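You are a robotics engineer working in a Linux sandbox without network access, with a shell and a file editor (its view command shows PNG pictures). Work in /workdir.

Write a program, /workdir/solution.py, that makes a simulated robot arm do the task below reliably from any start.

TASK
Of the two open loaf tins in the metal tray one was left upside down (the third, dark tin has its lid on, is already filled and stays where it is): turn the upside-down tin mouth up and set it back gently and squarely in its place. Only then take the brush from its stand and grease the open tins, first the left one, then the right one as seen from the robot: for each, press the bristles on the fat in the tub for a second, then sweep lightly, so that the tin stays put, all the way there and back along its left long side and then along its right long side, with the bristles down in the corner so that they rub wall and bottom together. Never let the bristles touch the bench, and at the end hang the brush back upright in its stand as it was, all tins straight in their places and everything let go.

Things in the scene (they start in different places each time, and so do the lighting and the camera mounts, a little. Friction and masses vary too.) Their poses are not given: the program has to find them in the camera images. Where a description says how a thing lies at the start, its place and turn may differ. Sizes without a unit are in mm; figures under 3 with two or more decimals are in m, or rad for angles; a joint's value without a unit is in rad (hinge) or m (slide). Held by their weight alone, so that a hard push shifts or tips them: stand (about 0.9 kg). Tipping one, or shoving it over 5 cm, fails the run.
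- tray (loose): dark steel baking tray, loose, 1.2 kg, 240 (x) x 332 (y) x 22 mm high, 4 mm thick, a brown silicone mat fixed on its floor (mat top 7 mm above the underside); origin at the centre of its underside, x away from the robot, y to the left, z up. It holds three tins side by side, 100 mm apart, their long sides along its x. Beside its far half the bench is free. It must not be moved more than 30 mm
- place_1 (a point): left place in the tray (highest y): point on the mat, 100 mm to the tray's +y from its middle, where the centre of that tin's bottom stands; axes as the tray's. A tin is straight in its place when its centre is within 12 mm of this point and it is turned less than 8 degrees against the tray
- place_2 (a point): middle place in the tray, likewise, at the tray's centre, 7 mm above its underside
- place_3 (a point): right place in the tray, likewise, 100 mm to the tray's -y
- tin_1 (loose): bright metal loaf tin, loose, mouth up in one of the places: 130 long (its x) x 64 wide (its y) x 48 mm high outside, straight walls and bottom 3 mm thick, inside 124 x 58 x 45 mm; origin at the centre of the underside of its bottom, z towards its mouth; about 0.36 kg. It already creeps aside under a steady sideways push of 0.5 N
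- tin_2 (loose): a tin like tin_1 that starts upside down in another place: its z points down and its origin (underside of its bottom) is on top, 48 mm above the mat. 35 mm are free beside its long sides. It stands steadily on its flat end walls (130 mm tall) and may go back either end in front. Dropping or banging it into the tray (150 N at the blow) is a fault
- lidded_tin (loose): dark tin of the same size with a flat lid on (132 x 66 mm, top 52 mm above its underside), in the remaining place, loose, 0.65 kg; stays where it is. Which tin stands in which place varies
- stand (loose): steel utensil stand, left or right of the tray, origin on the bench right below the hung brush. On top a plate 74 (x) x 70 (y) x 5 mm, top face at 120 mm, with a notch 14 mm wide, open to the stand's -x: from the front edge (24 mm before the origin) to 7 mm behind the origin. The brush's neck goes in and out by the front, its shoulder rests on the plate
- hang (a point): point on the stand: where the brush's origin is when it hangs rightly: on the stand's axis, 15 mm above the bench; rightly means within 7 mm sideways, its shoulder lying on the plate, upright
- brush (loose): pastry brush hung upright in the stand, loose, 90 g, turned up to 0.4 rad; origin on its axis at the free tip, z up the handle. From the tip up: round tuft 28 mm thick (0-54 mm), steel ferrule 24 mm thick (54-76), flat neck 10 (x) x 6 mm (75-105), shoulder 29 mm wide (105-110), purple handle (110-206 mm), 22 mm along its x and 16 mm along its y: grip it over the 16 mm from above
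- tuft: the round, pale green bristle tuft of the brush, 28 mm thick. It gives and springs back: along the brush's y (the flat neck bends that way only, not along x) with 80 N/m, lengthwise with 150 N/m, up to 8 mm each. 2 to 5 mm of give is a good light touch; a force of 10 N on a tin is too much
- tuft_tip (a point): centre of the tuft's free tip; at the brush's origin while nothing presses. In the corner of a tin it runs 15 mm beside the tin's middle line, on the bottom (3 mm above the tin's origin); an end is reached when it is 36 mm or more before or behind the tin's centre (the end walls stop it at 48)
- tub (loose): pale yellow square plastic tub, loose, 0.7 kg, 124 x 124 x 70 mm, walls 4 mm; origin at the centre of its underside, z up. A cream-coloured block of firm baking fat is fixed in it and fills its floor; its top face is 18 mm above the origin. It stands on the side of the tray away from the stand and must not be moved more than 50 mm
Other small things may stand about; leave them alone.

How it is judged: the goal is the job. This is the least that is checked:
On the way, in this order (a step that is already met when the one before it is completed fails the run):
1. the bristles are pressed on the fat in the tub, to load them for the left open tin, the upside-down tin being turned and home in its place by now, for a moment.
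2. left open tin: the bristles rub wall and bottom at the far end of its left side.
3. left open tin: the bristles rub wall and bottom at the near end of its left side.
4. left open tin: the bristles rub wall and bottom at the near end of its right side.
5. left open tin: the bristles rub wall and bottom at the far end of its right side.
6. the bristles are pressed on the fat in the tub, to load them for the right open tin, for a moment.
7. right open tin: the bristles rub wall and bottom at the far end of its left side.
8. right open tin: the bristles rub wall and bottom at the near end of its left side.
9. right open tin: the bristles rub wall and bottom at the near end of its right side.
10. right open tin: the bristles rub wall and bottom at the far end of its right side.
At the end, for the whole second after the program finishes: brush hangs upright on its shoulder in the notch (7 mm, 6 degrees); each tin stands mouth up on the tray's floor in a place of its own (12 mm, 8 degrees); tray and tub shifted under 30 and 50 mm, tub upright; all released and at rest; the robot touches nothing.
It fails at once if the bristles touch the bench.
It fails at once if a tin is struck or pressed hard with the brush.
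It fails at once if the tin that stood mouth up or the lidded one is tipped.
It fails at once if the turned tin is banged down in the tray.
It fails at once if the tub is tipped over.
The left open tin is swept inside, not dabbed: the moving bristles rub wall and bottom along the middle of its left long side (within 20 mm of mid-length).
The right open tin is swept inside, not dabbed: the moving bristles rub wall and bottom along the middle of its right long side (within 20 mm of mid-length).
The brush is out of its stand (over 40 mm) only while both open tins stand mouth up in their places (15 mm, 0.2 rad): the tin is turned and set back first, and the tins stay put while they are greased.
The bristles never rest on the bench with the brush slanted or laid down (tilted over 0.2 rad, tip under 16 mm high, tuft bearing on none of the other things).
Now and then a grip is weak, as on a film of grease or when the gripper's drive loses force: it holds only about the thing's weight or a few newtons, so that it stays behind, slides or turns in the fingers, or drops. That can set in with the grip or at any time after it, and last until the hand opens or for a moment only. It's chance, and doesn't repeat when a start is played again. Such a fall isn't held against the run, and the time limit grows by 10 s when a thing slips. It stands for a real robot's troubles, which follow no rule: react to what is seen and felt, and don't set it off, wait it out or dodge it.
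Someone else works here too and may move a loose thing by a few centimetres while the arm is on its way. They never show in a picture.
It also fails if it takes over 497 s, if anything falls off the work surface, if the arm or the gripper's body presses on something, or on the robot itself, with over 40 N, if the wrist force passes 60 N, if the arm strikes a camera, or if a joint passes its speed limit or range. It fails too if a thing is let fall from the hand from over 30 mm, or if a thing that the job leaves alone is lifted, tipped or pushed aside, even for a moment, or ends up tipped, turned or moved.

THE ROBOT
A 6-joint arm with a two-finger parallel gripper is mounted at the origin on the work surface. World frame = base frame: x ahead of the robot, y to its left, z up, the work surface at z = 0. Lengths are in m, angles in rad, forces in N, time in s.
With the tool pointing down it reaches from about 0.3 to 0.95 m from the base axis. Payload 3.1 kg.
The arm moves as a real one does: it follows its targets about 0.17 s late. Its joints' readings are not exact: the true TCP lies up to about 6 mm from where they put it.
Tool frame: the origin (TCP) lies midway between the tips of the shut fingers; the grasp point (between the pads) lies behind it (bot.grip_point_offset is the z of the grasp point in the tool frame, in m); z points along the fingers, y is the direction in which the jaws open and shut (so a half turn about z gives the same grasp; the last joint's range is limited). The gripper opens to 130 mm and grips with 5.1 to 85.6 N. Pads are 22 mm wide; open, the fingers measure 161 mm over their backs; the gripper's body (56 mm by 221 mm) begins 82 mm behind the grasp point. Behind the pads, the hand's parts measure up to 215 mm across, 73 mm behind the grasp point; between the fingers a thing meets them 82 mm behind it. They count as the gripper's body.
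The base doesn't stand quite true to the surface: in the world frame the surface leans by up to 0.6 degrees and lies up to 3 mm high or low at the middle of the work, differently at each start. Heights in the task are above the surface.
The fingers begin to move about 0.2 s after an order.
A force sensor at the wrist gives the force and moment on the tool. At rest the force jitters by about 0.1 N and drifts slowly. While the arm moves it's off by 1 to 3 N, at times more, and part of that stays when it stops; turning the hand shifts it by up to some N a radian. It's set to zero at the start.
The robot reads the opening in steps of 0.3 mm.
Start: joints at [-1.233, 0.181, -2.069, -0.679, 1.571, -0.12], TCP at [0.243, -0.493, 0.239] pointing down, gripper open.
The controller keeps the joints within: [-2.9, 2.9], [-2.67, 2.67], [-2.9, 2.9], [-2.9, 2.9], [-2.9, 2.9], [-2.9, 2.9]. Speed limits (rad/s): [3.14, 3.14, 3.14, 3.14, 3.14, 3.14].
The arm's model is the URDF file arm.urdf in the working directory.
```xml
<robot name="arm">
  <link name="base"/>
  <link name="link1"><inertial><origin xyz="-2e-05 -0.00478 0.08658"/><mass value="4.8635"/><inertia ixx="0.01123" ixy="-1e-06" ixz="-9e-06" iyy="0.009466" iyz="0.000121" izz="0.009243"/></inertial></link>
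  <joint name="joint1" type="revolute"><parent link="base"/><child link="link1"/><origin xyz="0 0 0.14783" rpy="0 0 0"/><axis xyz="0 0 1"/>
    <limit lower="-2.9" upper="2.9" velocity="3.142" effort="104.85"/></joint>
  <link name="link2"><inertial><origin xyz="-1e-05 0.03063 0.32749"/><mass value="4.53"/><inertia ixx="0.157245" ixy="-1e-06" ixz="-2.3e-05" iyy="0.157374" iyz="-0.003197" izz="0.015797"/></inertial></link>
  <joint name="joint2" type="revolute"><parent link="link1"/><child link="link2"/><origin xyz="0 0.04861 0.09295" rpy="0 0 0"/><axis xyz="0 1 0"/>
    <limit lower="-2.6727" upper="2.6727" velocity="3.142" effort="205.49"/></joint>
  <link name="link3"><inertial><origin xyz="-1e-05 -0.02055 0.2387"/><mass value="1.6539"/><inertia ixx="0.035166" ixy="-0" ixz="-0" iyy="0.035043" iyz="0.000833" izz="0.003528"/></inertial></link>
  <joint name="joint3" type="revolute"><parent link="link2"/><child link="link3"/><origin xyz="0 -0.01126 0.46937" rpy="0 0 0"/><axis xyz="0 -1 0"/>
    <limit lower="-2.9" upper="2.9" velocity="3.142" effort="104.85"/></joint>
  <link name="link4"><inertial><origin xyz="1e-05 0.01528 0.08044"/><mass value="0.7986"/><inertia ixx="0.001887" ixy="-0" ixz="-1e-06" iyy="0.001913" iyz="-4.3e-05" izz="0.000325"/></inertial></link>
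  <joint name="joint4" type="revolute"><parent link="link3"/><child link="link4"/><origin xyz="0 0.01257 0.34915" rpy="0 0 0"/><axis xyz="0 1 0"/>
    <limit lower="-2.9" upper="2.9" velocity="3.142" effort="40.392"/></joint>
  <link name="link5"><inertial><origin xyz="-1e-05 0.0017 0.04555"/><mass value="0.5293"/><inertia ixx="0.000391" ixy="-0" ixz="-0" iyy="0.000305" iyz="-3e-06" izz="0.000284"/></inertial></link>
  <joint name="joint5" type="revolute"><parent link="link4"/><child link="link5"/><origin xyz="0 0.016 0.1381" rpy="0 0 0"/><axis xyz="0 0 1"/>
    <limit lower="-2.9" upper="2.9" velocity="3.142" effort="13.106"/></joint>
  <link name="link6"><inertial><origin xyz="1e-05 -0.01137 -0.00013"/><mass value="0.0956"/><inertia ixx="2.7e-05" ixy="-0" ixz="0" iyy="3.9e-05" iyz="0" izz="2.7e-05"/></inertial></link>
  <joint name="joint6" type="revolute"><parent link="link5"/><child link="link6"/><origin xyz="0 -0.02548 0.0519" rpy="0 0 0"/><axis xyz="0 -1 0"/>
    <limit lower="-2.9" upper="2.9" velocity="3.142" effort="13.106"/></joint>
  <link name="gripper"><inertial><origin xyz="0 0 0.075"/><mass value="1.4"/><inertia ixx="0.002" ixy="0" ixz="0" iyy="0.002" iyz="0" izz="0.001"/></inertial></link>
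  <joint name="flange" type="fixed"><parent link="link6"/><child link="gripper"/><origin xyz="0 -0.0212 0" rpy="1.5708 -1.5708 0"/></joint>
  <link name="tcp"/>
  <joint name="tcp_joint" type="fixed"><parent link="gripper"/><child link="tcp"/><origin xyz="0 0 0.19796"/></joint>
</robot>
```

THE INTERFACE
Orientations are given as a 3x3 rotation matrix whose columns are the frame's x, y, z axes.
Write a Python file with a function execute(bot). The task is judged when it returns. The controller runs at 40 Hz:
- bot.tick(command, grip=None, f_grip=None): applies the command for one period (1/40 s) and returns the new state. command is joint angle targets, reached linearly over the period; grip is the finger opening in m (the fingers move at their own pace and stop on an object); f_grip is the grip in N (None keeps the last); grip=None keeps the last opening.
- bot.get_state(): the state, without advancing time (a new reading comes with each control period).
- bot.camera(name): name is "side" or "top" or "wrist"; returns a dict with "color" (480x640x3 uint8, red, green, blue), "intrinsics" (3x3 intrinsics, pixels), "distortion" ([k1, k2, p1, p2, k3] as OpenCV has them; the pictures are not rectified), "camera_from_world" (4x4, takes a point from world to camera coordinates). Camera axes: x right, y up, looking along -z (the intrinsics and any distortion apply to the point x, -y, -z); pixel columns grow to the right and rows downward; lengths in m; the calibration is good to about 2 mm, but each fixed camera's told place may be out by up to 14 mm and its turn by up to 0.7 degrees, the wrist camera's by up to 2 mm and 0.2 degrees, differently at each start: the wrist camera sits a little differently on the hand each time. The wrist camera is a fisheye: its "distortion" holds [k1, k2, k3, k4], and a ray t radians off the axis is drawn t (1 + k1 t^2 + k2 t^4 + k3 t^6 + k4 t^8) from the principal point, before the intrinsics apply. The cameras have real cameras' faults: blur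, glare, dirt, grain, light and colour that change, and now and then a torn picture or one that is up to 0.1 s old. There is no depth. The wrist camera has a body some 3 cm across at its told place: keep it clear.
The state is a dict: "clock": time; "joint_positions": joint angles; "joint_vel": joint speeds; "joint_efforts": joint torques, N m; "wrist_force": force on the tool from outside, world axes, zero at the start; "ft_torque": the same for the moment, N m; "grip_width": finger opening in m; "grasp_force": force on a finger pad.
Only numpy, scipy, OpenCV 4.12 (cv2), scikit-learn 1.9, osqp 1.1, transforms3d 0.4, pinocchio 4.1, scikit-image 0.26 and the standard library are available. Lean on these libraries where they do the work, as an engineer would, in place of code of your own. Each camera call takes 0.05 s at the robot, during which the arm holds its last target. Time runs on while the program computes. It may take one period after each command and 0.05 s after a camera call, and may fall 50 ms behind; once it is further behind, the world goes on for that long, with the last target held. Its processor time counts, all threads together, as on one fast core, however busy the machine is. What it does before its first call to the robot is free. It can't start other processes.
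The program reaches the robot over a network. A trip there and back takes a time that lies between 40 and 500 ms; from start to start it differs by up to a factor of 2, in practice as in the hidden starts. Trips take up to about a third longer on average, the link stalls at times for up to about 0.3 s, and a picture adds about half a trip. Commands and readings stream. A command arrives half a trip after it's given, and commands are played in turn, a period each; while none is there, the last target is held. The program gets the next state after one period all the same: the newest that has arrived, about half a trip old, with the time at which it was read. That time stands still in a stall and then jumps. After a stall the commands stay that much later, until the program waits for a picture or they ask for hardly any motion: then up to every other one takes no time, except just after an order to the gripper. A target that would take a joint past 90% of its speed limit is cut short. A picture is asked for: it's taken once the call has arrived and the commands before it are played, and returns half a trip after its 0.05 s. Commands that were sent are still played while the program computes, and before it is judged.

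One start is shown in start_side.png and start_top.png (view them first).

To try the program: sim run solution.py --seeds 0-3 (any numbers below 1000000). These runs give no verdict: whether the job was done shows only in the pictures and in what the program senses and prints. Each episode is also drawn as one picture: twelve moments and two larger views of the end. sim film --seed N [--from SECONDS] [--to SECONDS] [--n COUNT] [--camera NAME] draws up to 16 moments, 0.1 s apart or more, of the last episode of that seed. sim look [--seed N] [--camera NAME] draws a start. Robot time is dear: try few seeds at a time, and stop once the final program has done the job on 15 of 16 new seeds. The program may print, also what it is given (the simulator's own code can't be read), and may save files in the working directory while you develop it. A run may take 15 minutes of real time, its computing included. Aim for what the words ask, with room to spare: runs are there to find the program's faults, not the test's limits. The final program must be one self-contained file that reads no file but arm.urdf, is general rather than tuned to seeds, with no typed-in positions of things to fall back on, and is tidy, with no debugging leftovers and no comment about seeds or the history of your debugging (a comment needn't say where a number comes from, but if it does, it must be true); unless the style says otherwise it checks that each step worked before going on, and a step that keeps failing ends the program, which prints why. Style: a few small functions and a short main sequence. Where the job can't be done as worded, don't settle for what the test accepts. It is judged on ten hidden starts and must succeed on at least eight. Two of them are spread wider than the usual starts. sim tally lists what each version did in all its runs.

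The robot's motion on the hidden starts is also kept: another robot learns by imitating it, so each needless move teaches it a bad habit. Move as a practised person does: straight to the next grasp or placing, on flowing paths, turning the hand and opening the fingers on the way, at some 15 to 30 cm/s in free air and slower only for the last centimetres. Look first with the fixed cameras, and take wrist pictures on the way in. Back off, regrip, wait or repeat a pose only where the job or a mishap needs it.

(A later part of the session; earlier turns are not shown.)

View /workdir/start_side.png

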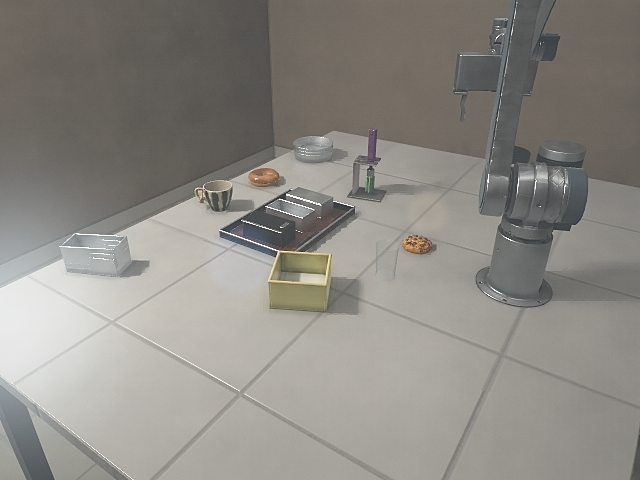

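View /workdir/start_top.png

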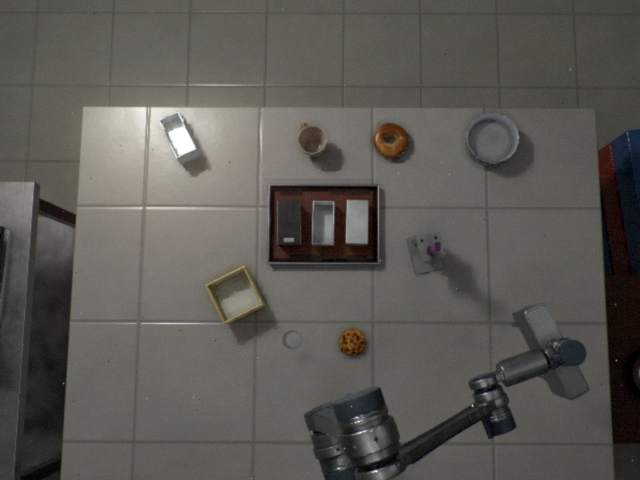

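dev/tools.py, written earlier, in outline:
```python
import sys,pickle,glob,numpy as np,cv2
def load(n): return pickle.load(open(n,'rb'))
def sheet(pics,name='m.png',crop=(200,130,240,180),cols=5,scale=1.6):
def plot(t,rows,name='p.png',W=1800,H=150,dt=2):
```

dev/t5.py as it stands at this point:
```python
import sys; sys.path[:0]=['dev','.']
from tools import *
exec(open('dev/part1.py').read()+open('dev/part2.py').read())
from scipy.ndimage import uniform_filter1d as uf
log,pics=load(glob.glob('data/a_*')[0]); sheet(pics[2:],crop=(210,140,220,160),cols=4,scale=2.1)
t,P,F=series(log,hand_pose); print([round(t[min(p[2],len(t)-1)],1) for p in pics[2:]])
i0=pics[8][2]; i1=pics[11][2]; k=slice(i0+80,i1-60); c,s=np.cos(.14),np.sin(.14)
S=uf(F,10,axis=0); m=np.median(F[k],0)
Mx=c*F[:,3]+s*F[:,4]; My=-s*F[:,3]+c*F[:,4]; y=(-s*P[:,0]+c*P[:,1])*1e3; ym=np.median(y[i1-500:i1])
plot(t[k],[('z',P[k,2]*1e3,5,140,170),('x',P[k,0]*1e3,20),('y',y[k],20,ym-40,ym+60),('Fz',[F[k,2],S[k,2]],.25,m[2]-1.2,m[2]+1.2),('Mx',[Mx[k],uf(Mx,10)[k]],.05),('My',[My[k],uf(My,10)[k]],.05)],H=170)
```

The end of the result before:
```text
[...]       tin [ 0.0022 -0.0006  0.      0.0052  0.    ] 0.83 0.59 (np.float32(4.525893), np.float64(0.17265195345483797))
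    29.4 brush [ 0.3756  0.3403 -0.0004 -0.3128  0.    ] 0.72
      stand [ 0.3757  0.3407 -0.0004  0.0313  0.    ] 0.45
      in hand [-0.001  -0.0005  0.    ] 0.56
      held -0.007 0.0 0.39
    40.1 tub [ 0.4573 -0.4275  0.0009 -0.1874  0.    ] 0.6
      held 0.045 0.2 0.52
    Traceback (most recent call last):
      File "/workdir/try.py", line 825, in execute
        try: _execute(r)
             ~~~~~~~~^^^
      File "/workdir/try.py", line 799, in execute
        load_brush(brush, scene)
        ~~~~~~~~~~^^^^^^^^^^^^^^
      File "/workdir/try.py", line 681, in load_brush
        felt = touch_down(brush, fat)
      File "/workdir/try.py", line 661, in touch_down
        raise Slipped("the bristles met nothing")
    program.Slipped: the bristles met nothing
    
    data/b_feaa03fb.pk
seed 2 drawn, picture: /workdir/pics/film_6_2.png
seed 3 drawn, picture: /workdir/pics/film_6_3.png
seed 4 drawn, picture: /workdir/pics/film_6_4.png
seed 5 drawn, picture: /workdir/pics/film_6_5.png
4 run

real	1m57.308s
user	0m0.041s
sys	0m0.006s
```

```bash
cd /workdir; cat > dev/t7.py <<'E'
import sys; sys.path[:0]=['dev','.']
from tools import *
exec(open('dev/part1.py').read()+open('dev/part2.py').read())
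from scipy.ndimage import uniform_filter1d as uf
R=[]
for n in sorted(glob.glob('data/b_*')):
    log,pics=load(n); t,P,F=series(log,hand_pose); T=[]
    for nm,p,i,who in pics:
        if nm=='wrist' and log[i-1][2]['grip_width']<.02:
            im=p['color'][220:295,292:346,::-1]; T.append(cv2.resize(np.clip(im*(170/np.percentile(im,80)),0,255).astype(np.uint8),None,fx=4.5,fy=4.5,interpolation=cv2.INTER_CUBIC))
    T+= [T[0]*0]*(7-len(T)); R.append(np.hstack(T[:7]))
    gf=np.array([l[2]['grasp_force'] for l in log]); print(n,np.unique(gf.round()),[round(log[i-1][2]['grip_width'],4) for nm,p,i,w in pics[7:9]])
    if 'fea675' in n:
        k=t>30; plot(t[k],[('z',P[k,2]*1e3,10,135,180),('Fz',[F[k,2],uf(F[:,2],10)[k]],.5,-2.5,3),('Mx',F[k,3],.05,-.2,.2),('My',F[k,4],.05,-.2,.2)],H=170)
cv2.imwrite('m.png',np.vstack(R))
E
python3 dev/t7.py
```

View /workdir/m.png

View /workdir/p.png

```text
data/b_fea1201b.pk [ 0. 23. 28. 30.] [0.0159, 0.0159]
data/b_fea675c1.pk [ 0. 21. 28. 30.] [0.0159, 0.0159]
data/b_fea7d062.pk [ 0.  1. 27. 28. 30.] [0.0159, 0.0159]
data/b_feaa03fb.pk [ 0.  1. 24. 28. 30.] [0.0159, 0.0159]
```

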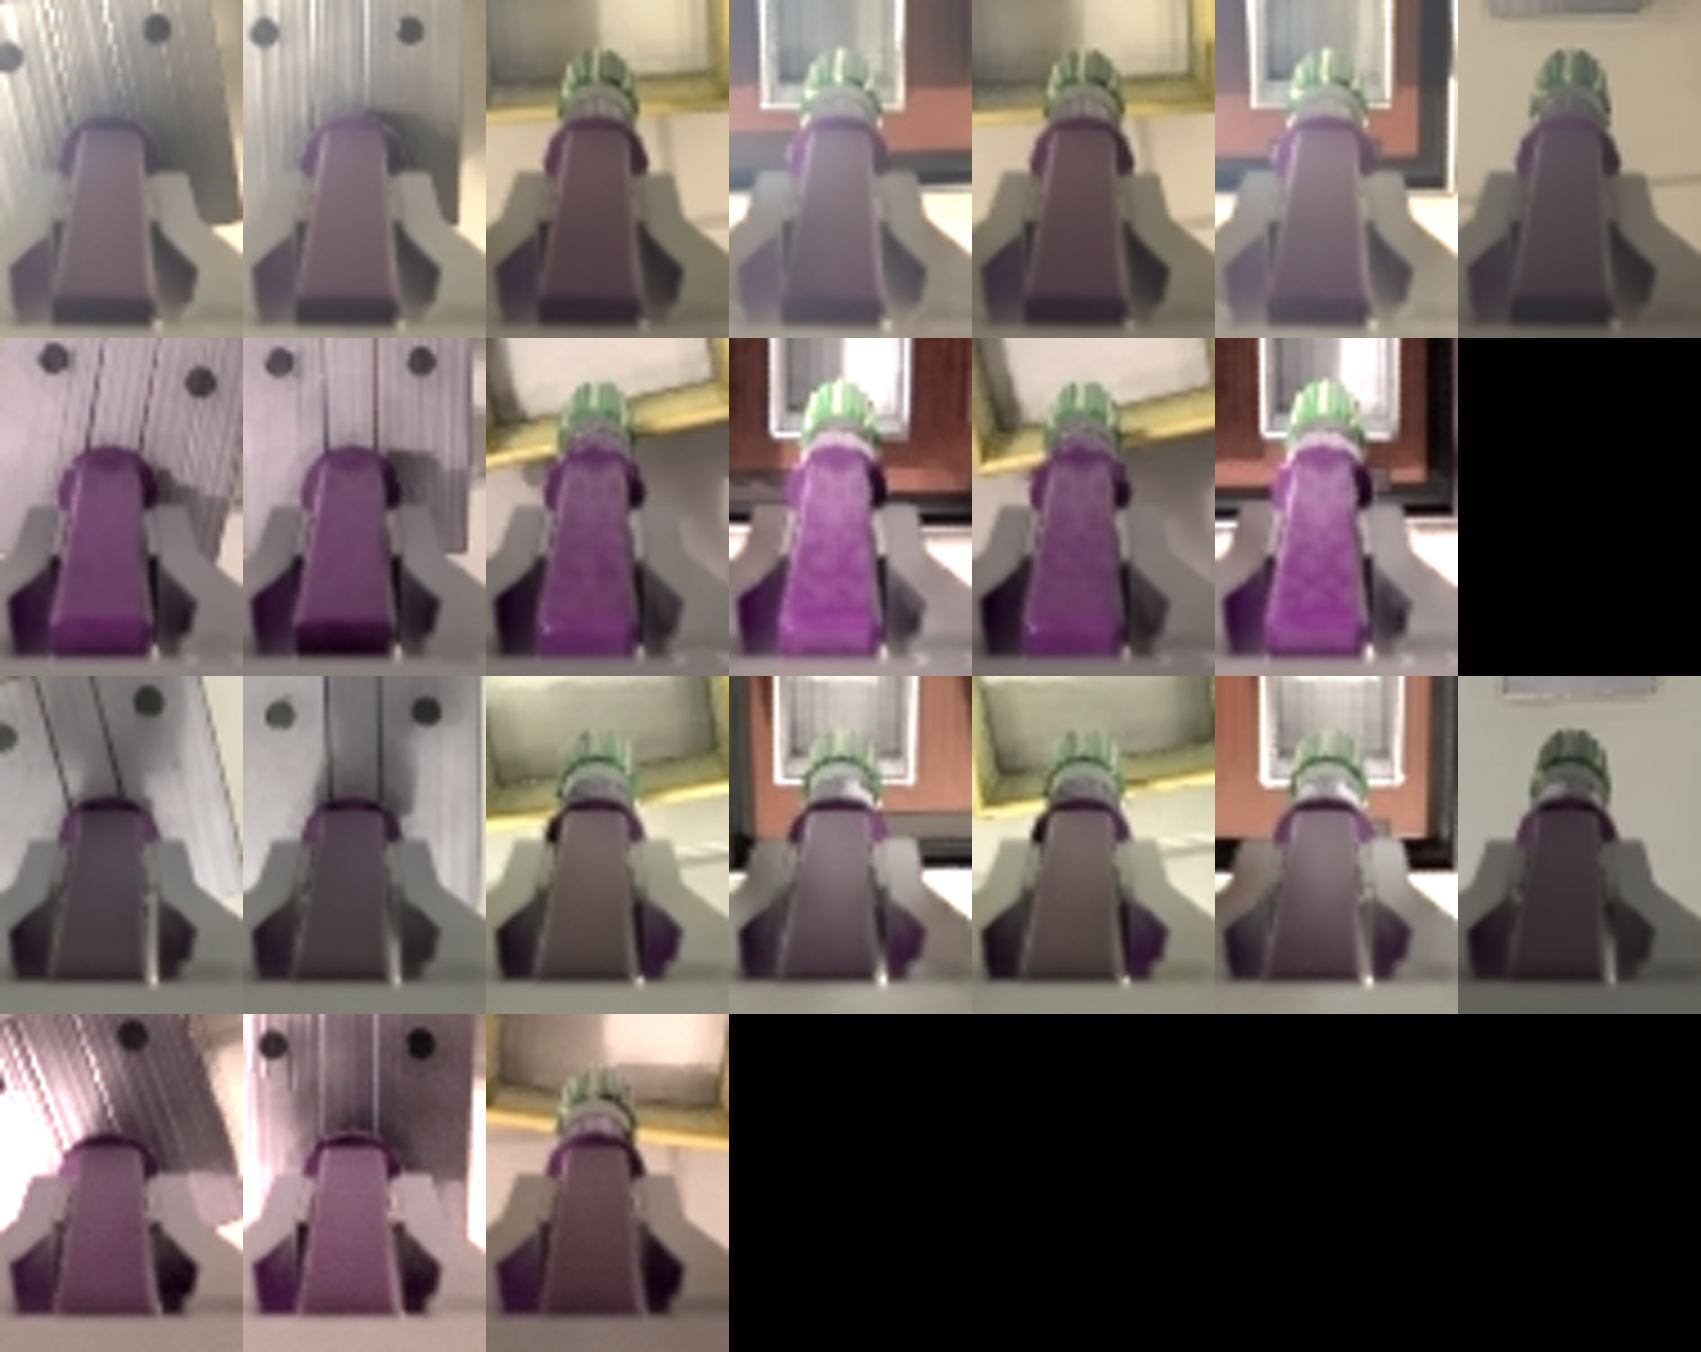

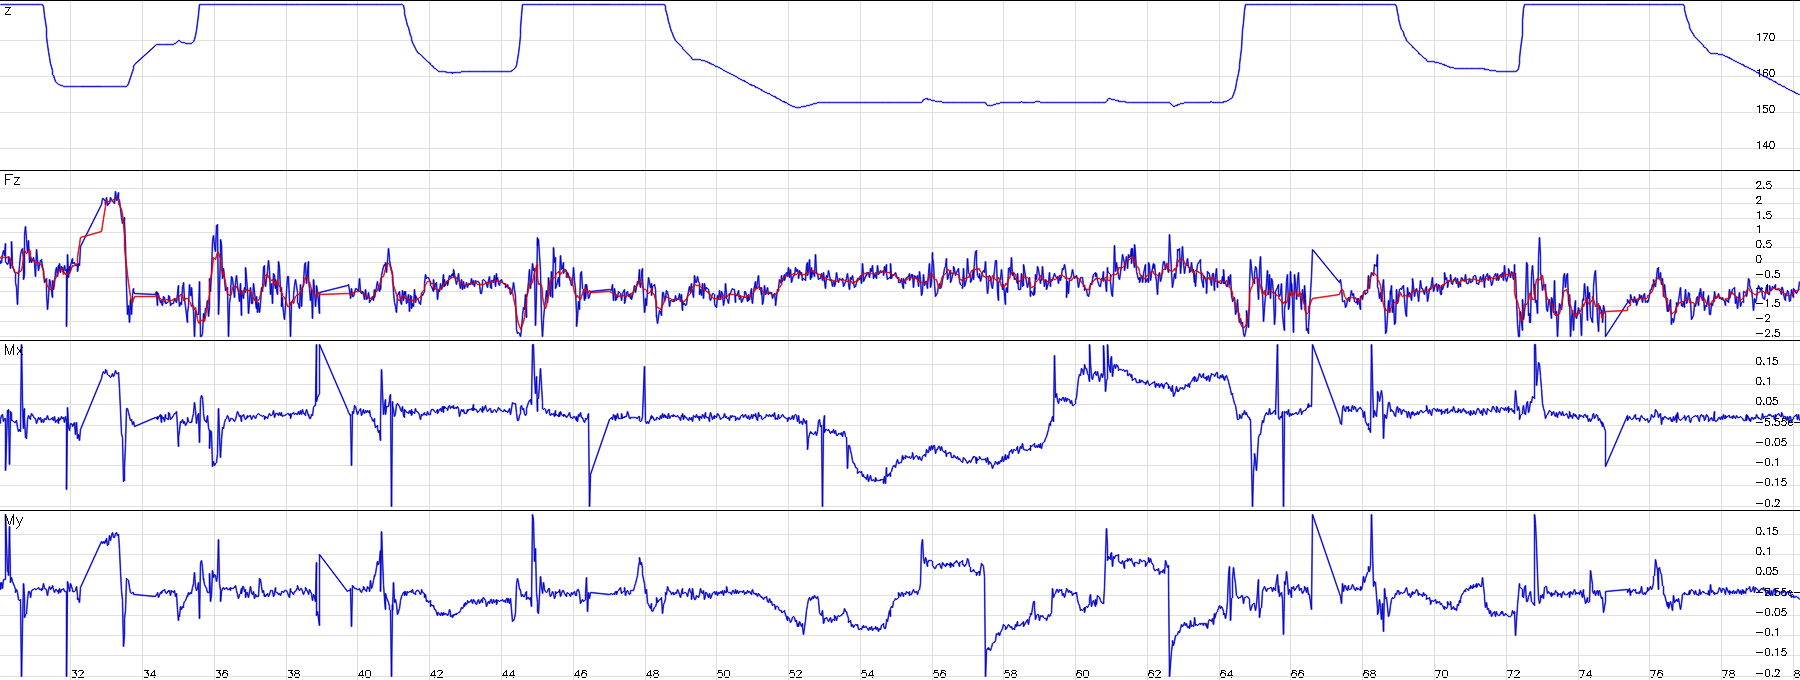

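```bash
cd /workdir; cat > dev/t8.py <<'E'
import sys; sys.path[:0]=['dev','.']
from tools import *
exec(open('dev/part1.py').read()+open('dev/part2.py').read())
rows=[]
zs=np.arange(-.04,.2201,.002)
for n in sorted(glob.glob('data/[ab]_*')):
    log,pics=load(n); A=[];B=[];C=[]
    for nm,p,i,who in pics:
        if nm=='wrist' and log[i-1][2]['grip_width']<.02:
            v=View(p); h=hand_pose(log[i-1][0])
            u0=v.pixels(placed(h,np.array([[.0145,0,.1075-.14]])))[0]
            r=np.arange(-28,48,.25); ys=np.arange(-3,3.1,1)
            uv=np.dstack([u0[0]+ys[None]+0*r[:,None],u0[1]+r[:,None]+0*ys]).astype(np.float32)
            c=np.log(cv2.remap(v.rgb,uv,None,cv2.INTER_LINEAR)+8).mean(1)
            A.append(c[:,1]-(c[:,0]+c[:,2])/2); B.append(c[:,1])
    for lab,Y,lim in (('g-m',A,(-.5,.4)),('logG',B,(3,5.6))):
        im=np.full((260,900,3),255,np.uint8)
        for x in range(-25,48,5): im[:,int((x+28)/76*900)]=200 if x else 0
        for j,y in enumerate(Y): cv2.polylines(im,[np.c_[(r+28)/76*900,255-(y-lim[0])/(lim[1]-lim[0])*250].astype(np.int32)],False,[(0,0,0),(90,90,90),(200,0,0),(0,0,220),(0,160,0),(200,0,200),(0,160,200),(200,160,0),(0,100,100)][j],1,cv2.LINE_AA)
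        im[0]=0;C.append(im)
    rows.append(np.hstack(C))
cv2.imwrite('p.png',np.vstack(rows))
print([ (z,(v.pixels(placed(h,np.array([[rr,0,z-.14]])))[0]-u0)[1].round(1)) for rr,z in ((.014,0),(.014,.054),(.012,.054),(.012,.076),(.0145,.105),(.0145,.11),(.011,.11),(.011,.206))])
E
python3 dev/t8.py
```

View /workdir/p.png

```text
[(0, np.float32(-13.7)), (0.054, np.float32(-8.0)), (0.054, np.float32(-6.7)), (0.076, np.float32(-3.6)), (0.105, np.float32(-0.5)), (0.11, np.float32(0.5)), (0.11, np.float32(3.3)), (0.206, np.float32(38.3))]
```

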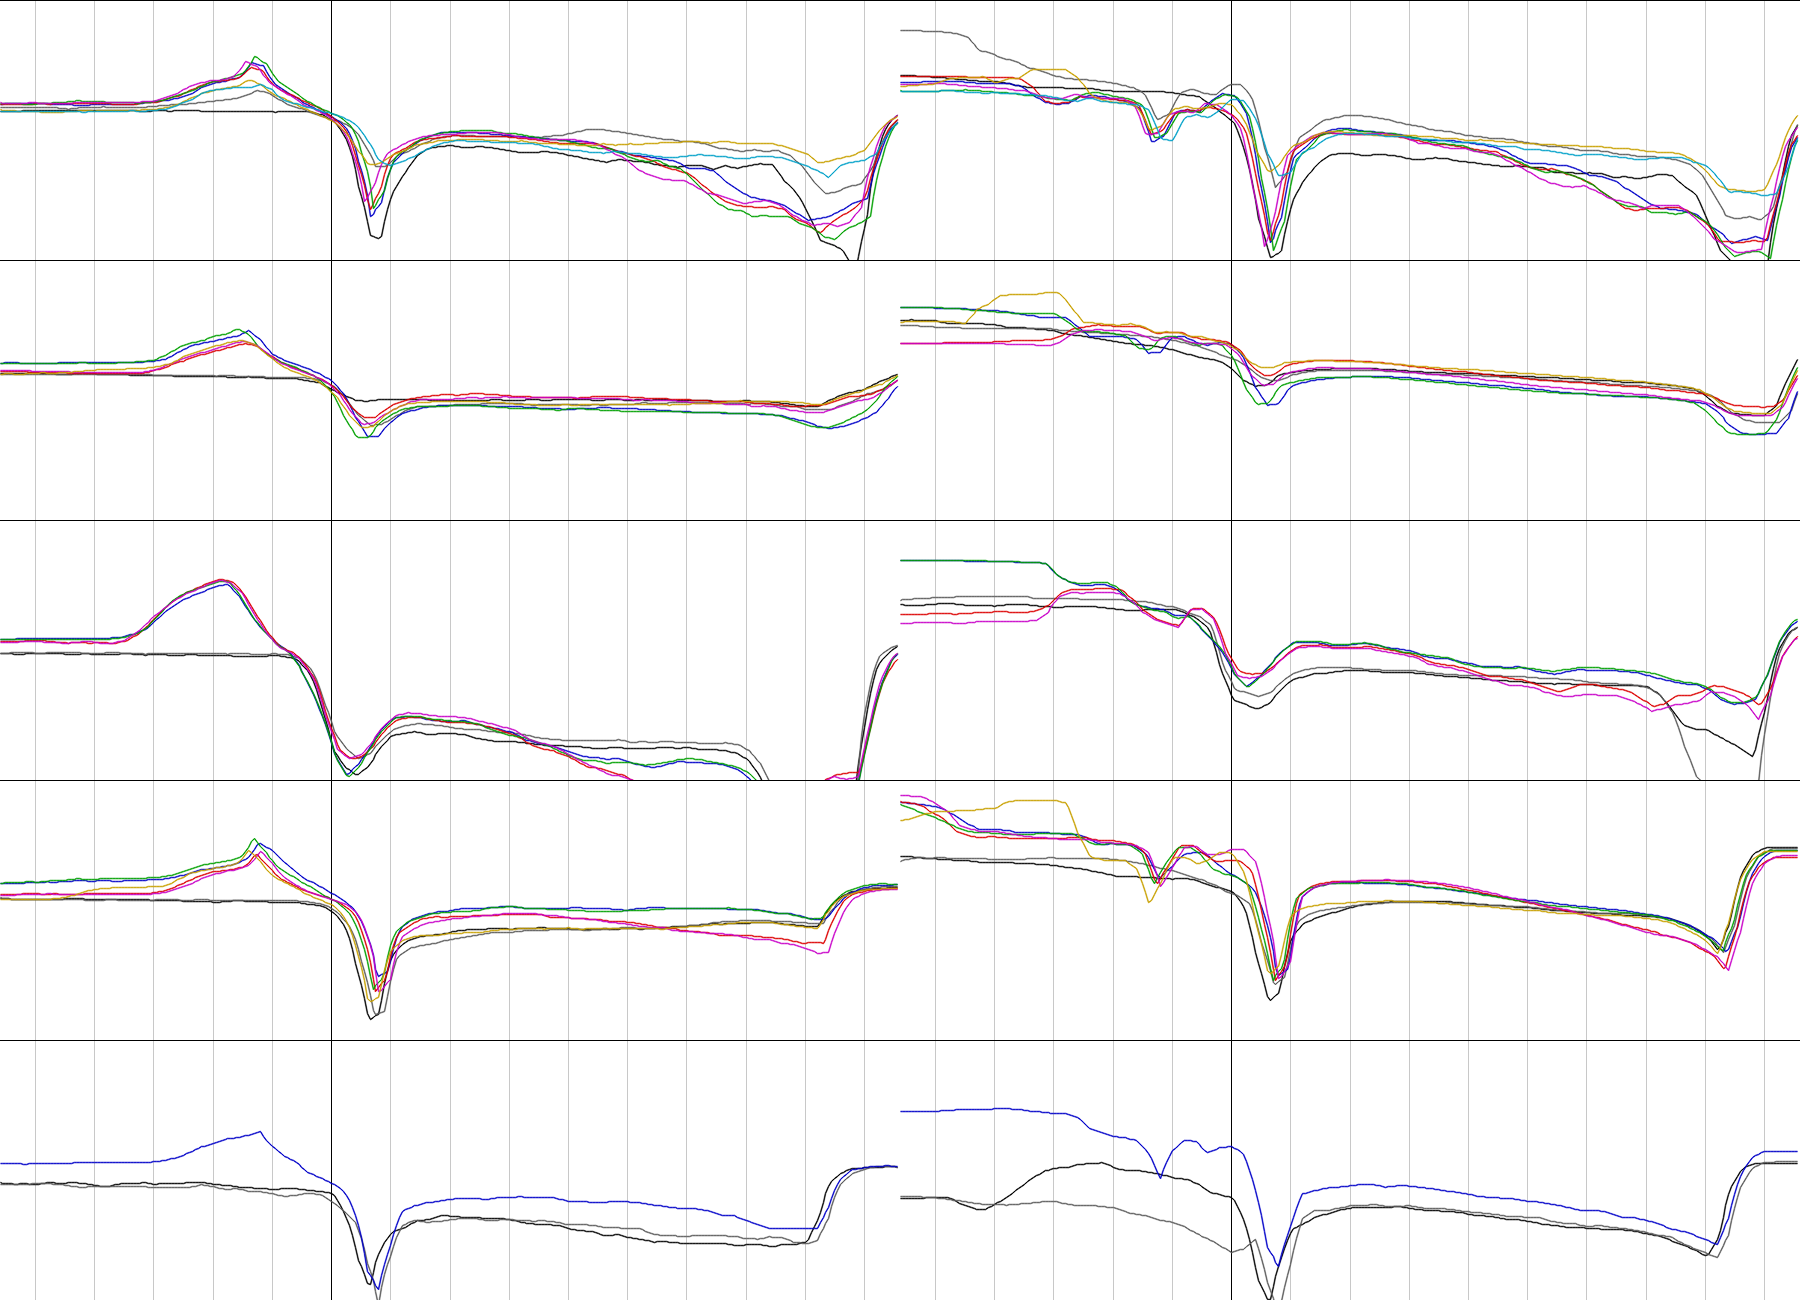

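```bash
cd /workdir; cat > dev/t9.py <<'E'
import sys; sys.path[:0]=['dev','.']
from tools import *
exec(open('dev/part1.py').read()+open('dev/part2.py').read())
SH=ring(.0128,.110,n=15,half_angle=1.7)[:,0]; TU=ring(.013,.054,n=15,half_angle=1.6)[:,0]
def chroma(v):
    r,g,b=cv2.split(np.log(v.rgb+8)); c=g-(r+b)/2
    return cv2.GaussianBlur(c,(0,0),.7)-cv2.GaussianBlur(c,(0,0),3)
for n in sorted(glob.glob('data/[ab]_*')):
    log,pics=load(n); ref=None; print(n)
    for nm,p,i,who in pics:
        if nm=='wrist' and log[i-1][2]['grip_width']<.02:
            v=View(p); c=chroma(v)
            if ref is None:
                ref=v; h=hand_pose(log[i-1][0]); O=box(*[np.arange(-.005,.0051,.00025)]*2,[0])
                s=-ref.sample(c,placed(h,SH-[0,0,.14]+O[:,None])).mean(1); off=O[s.argmax()]; print(' off',off,s.max()); continue
            sl=np.arange(-.02,.06,.001); pt=np.arange(-.3,.3,.005); S=[]
            for a in pt:
                q=pose(*placed(h,off+[0,0,.0115]),h[3],a)
                f=lambda M: ref.sample(c,placed(q,M-[0,0,.1515]-sl[:,None,None]*[0,0,1])).mean(1)
                S.append((f(TU),-f(SH)))
            S=np.array(S); T=S.sum(1); a,b=np.unravel_index(T.argmax(),T.shape)
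            print('  ',round(sl[b],3),round(pt[a],3),S[a,:,b],'null',S[60,:,20],'slide only',round(sl[S[60,1].argmax()],3),'pitch only',round(pt[T[:,20].argmax()],3))
E
python3 dev/t9.py
cat > dev/t10.py <<'E'
import sys; sys.path[:0]=['dev','.']
from tools import *
exec(open('dev/part1.py').read()+open('dev/part2.py').read())
T=[]
for n in sorted(glob.glob('data/[ab]_*')):
    log,pics=load(n)
    W=[p for p in pics if p[0]=='wrist']
    idx=(0,3,4) if '/a_' in n else (0,2,3)
    for j in idx:
        nm,p,i,who=W[j]; v=View(p); h=hand_pose(log[i-1][0])
        if j==idx[2]:
            im=p['color'][170:260,275:365,::-1]; T.append(cv2.resize(im,(360,360),interpolation=cv2.INTER_CUBIC)); continue
        t,q=fit(v,TIN_TOP,pose(*shifted(h,x=.06)[:2],.008,h[3]),.04,.15,.004)
        g=np.log(v.rgb.mean(2)+8)
        prof=[v.sample(g,placed(t,rectangle(.065-d,.032-d,.048,step=.004)[None,:,0]))[0] for d in (-.003,.0015,.0055)]
        m=min(map(len,prof)); print(n[-8:],j,round(q,2),top_face(v,t)[1].round(3),np.array([np.median(a) for a in prof]), edge_support(v,v.edges,rectangle(.061,.028,.048),t).mean().round(2))
cv2.imwrite('m.png',np.hstack(T))
E
python3 dev/t10.py
```

View /workdir/m.png

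```text
data/a_feac368c.pk
 off [-0.0017  0.0008  0.    ] 0.116386466
   0.0 -0.005 [0.0344 0.0724] null [0.0333 0.0728] slide only 0.0 pitch only -0.005
   0.001 0.0 [0.0678 0.1035] null [0.0667 0.1016] slide only 0.001 pitch only -0.005
   0.001 0.0 [0.0633 0.1083] null [0.0624 0.1064] slide only 0.001 pitch only -0.005
   0.001 0.0 [0.0686 0.1112] null [0.0676 0.1089] slide only 0.001 pitch only -0.005
   0.001 0.0 [0.0697 0.1111] null [0.069  0.1086] slide only 0.001 pitch only -0.005
   -0.001 -0.01 [0.0375 0.0433] null [0.0359 0.0436] slide only 0.001 pitch only -0.005
   -0.001 -0.01 [0.0331 0.0479] null [0.031  0.0484] slide only 0.0 pitch only -0.005
data/b_fea1201b.pk
 off [ 0.     -0.0012  0.    ] 0.024971094
   0.014 0.065 [0.0109 0.0413] null [0.0069 0.041 ] slide only 0.0 pitch only 0.005
   -0.001 -0.01 [0.0458 0.0714] null [0.0415 0.0726] slide only 0.0 pitch only -0.005
   -0.001 -0.01 [0.038  0.0446] null [0.0358 0.0449] slide only 0.0 pitch only -0.005
   -0.001 -0.01 [0.0473 0.0731] null [0.0432 0.0743] slide only 0.0 pitch only -0.005
   -0.001 -0.01 [0.0422 0.0503] null [0.0397 0.0506] slide only 0.0 pitch only -0.005
   -0.001 -0.01 [0.0338 0.0487] null [0.0317 0.0494] slide only 0.0 pitch only -0.005
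data/b_fea675c1.pk
 off [ 0.001  -0.0005  0.    ] 0.11001003
   0.019 0.07 [0.0251 0.1108] null [0.0187 0.0968] slide only 0.001 pitch only 0.005
   0.003 -0.01 [0.0737 0.1311] null [0.0612 0.1285] slide only 0.004 pitch only -0.02
   0.003 -0.01 [0.0861 0.1184] null [0.0766 0.1144] slide only 0.004 pitch only -0.02
   0.003 -0.01 [0.0784 0.1323] null [0.066  0.1311] slide only 0.004 pitch only -0.015
   0.003 -0.01 [0.0837 0.1165] null [0.0748 0.1144] slide only 0.004 pitch only -0.015
data/b_fea7d062.pk
 off [-0.0015 -0.0005  0.    ] 0.101457015
   0.024 0.095 [0.0238 0.1121] null [0.0119 0.0993] slide only 0.0 pitch only 0.0
   -0.002 -0.015 [0.0586 0.0806] null [0.0544 0.0822] slide only 0.0 pitch only -0.005
   0.0 -0.005 [0.0632 0.0912] null [0.0613 0.0921] slide only 0.0 pitch only -0.005
   -0.001 -0.005 [0.0583 0.0833] null [0.0559 0.084 ] slide only 0.0 pitch only -0.005
   -0.001 -0.01 [0.0633 0.0887] null [0.0607 0.0898] slide only 0.0 pitch only -0.005
   -0.001 -0.005 [0.0566 0.0939] null [0.0549 0.0947] slide only 0.0 pitch only 0.0
data/b_feaa03fb.pk
 off [-0.0005 -0.0005  0.    ] 0.08022127
   0.022 0.09 [0.0134 0.1081] null [0.0123 0.0953] slide only 0.0 pitch only 0.01
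   0.002 0.01 [0.0509 0.1141] null [0.0529 0.1117] slide only 0.0 pitch only 0.0
c368c.pk 0 0.86 0.046 [3.8951 5.0129 5.0123] 0.21
c368c.pk 3 0.83 0.173 [3.8725 4.924  4.6377] 0.58
1201b.pk 0 0.83 0.019 [4.3597 5.0593 5.0603] 0.26
1201b.pk 2 0.81 0.092 [4.3673 5.2065 4.8707] 0.58
675c1.pk 0 0.87 0.022 [3.7353 5.0592 5.1102] 0.19
675c1.pk 2 0.86 0.202 [3.7312 5.0135 4.6559] 0.59
7d062.pk 0 0.85 0.02 [4.6557 5.4465 5.4643] 0.17
7d062.pk 2 0.83 0.136 [4.6895 5.4383 5.1618] 0.57
a03fb.pk 0 0.86 0.024 [4.1218 4.8763 4.9139] 0.24
a03fb.pk 2 0.85 0.169 [4.1561 4.9075 4.6694] 0.55
```

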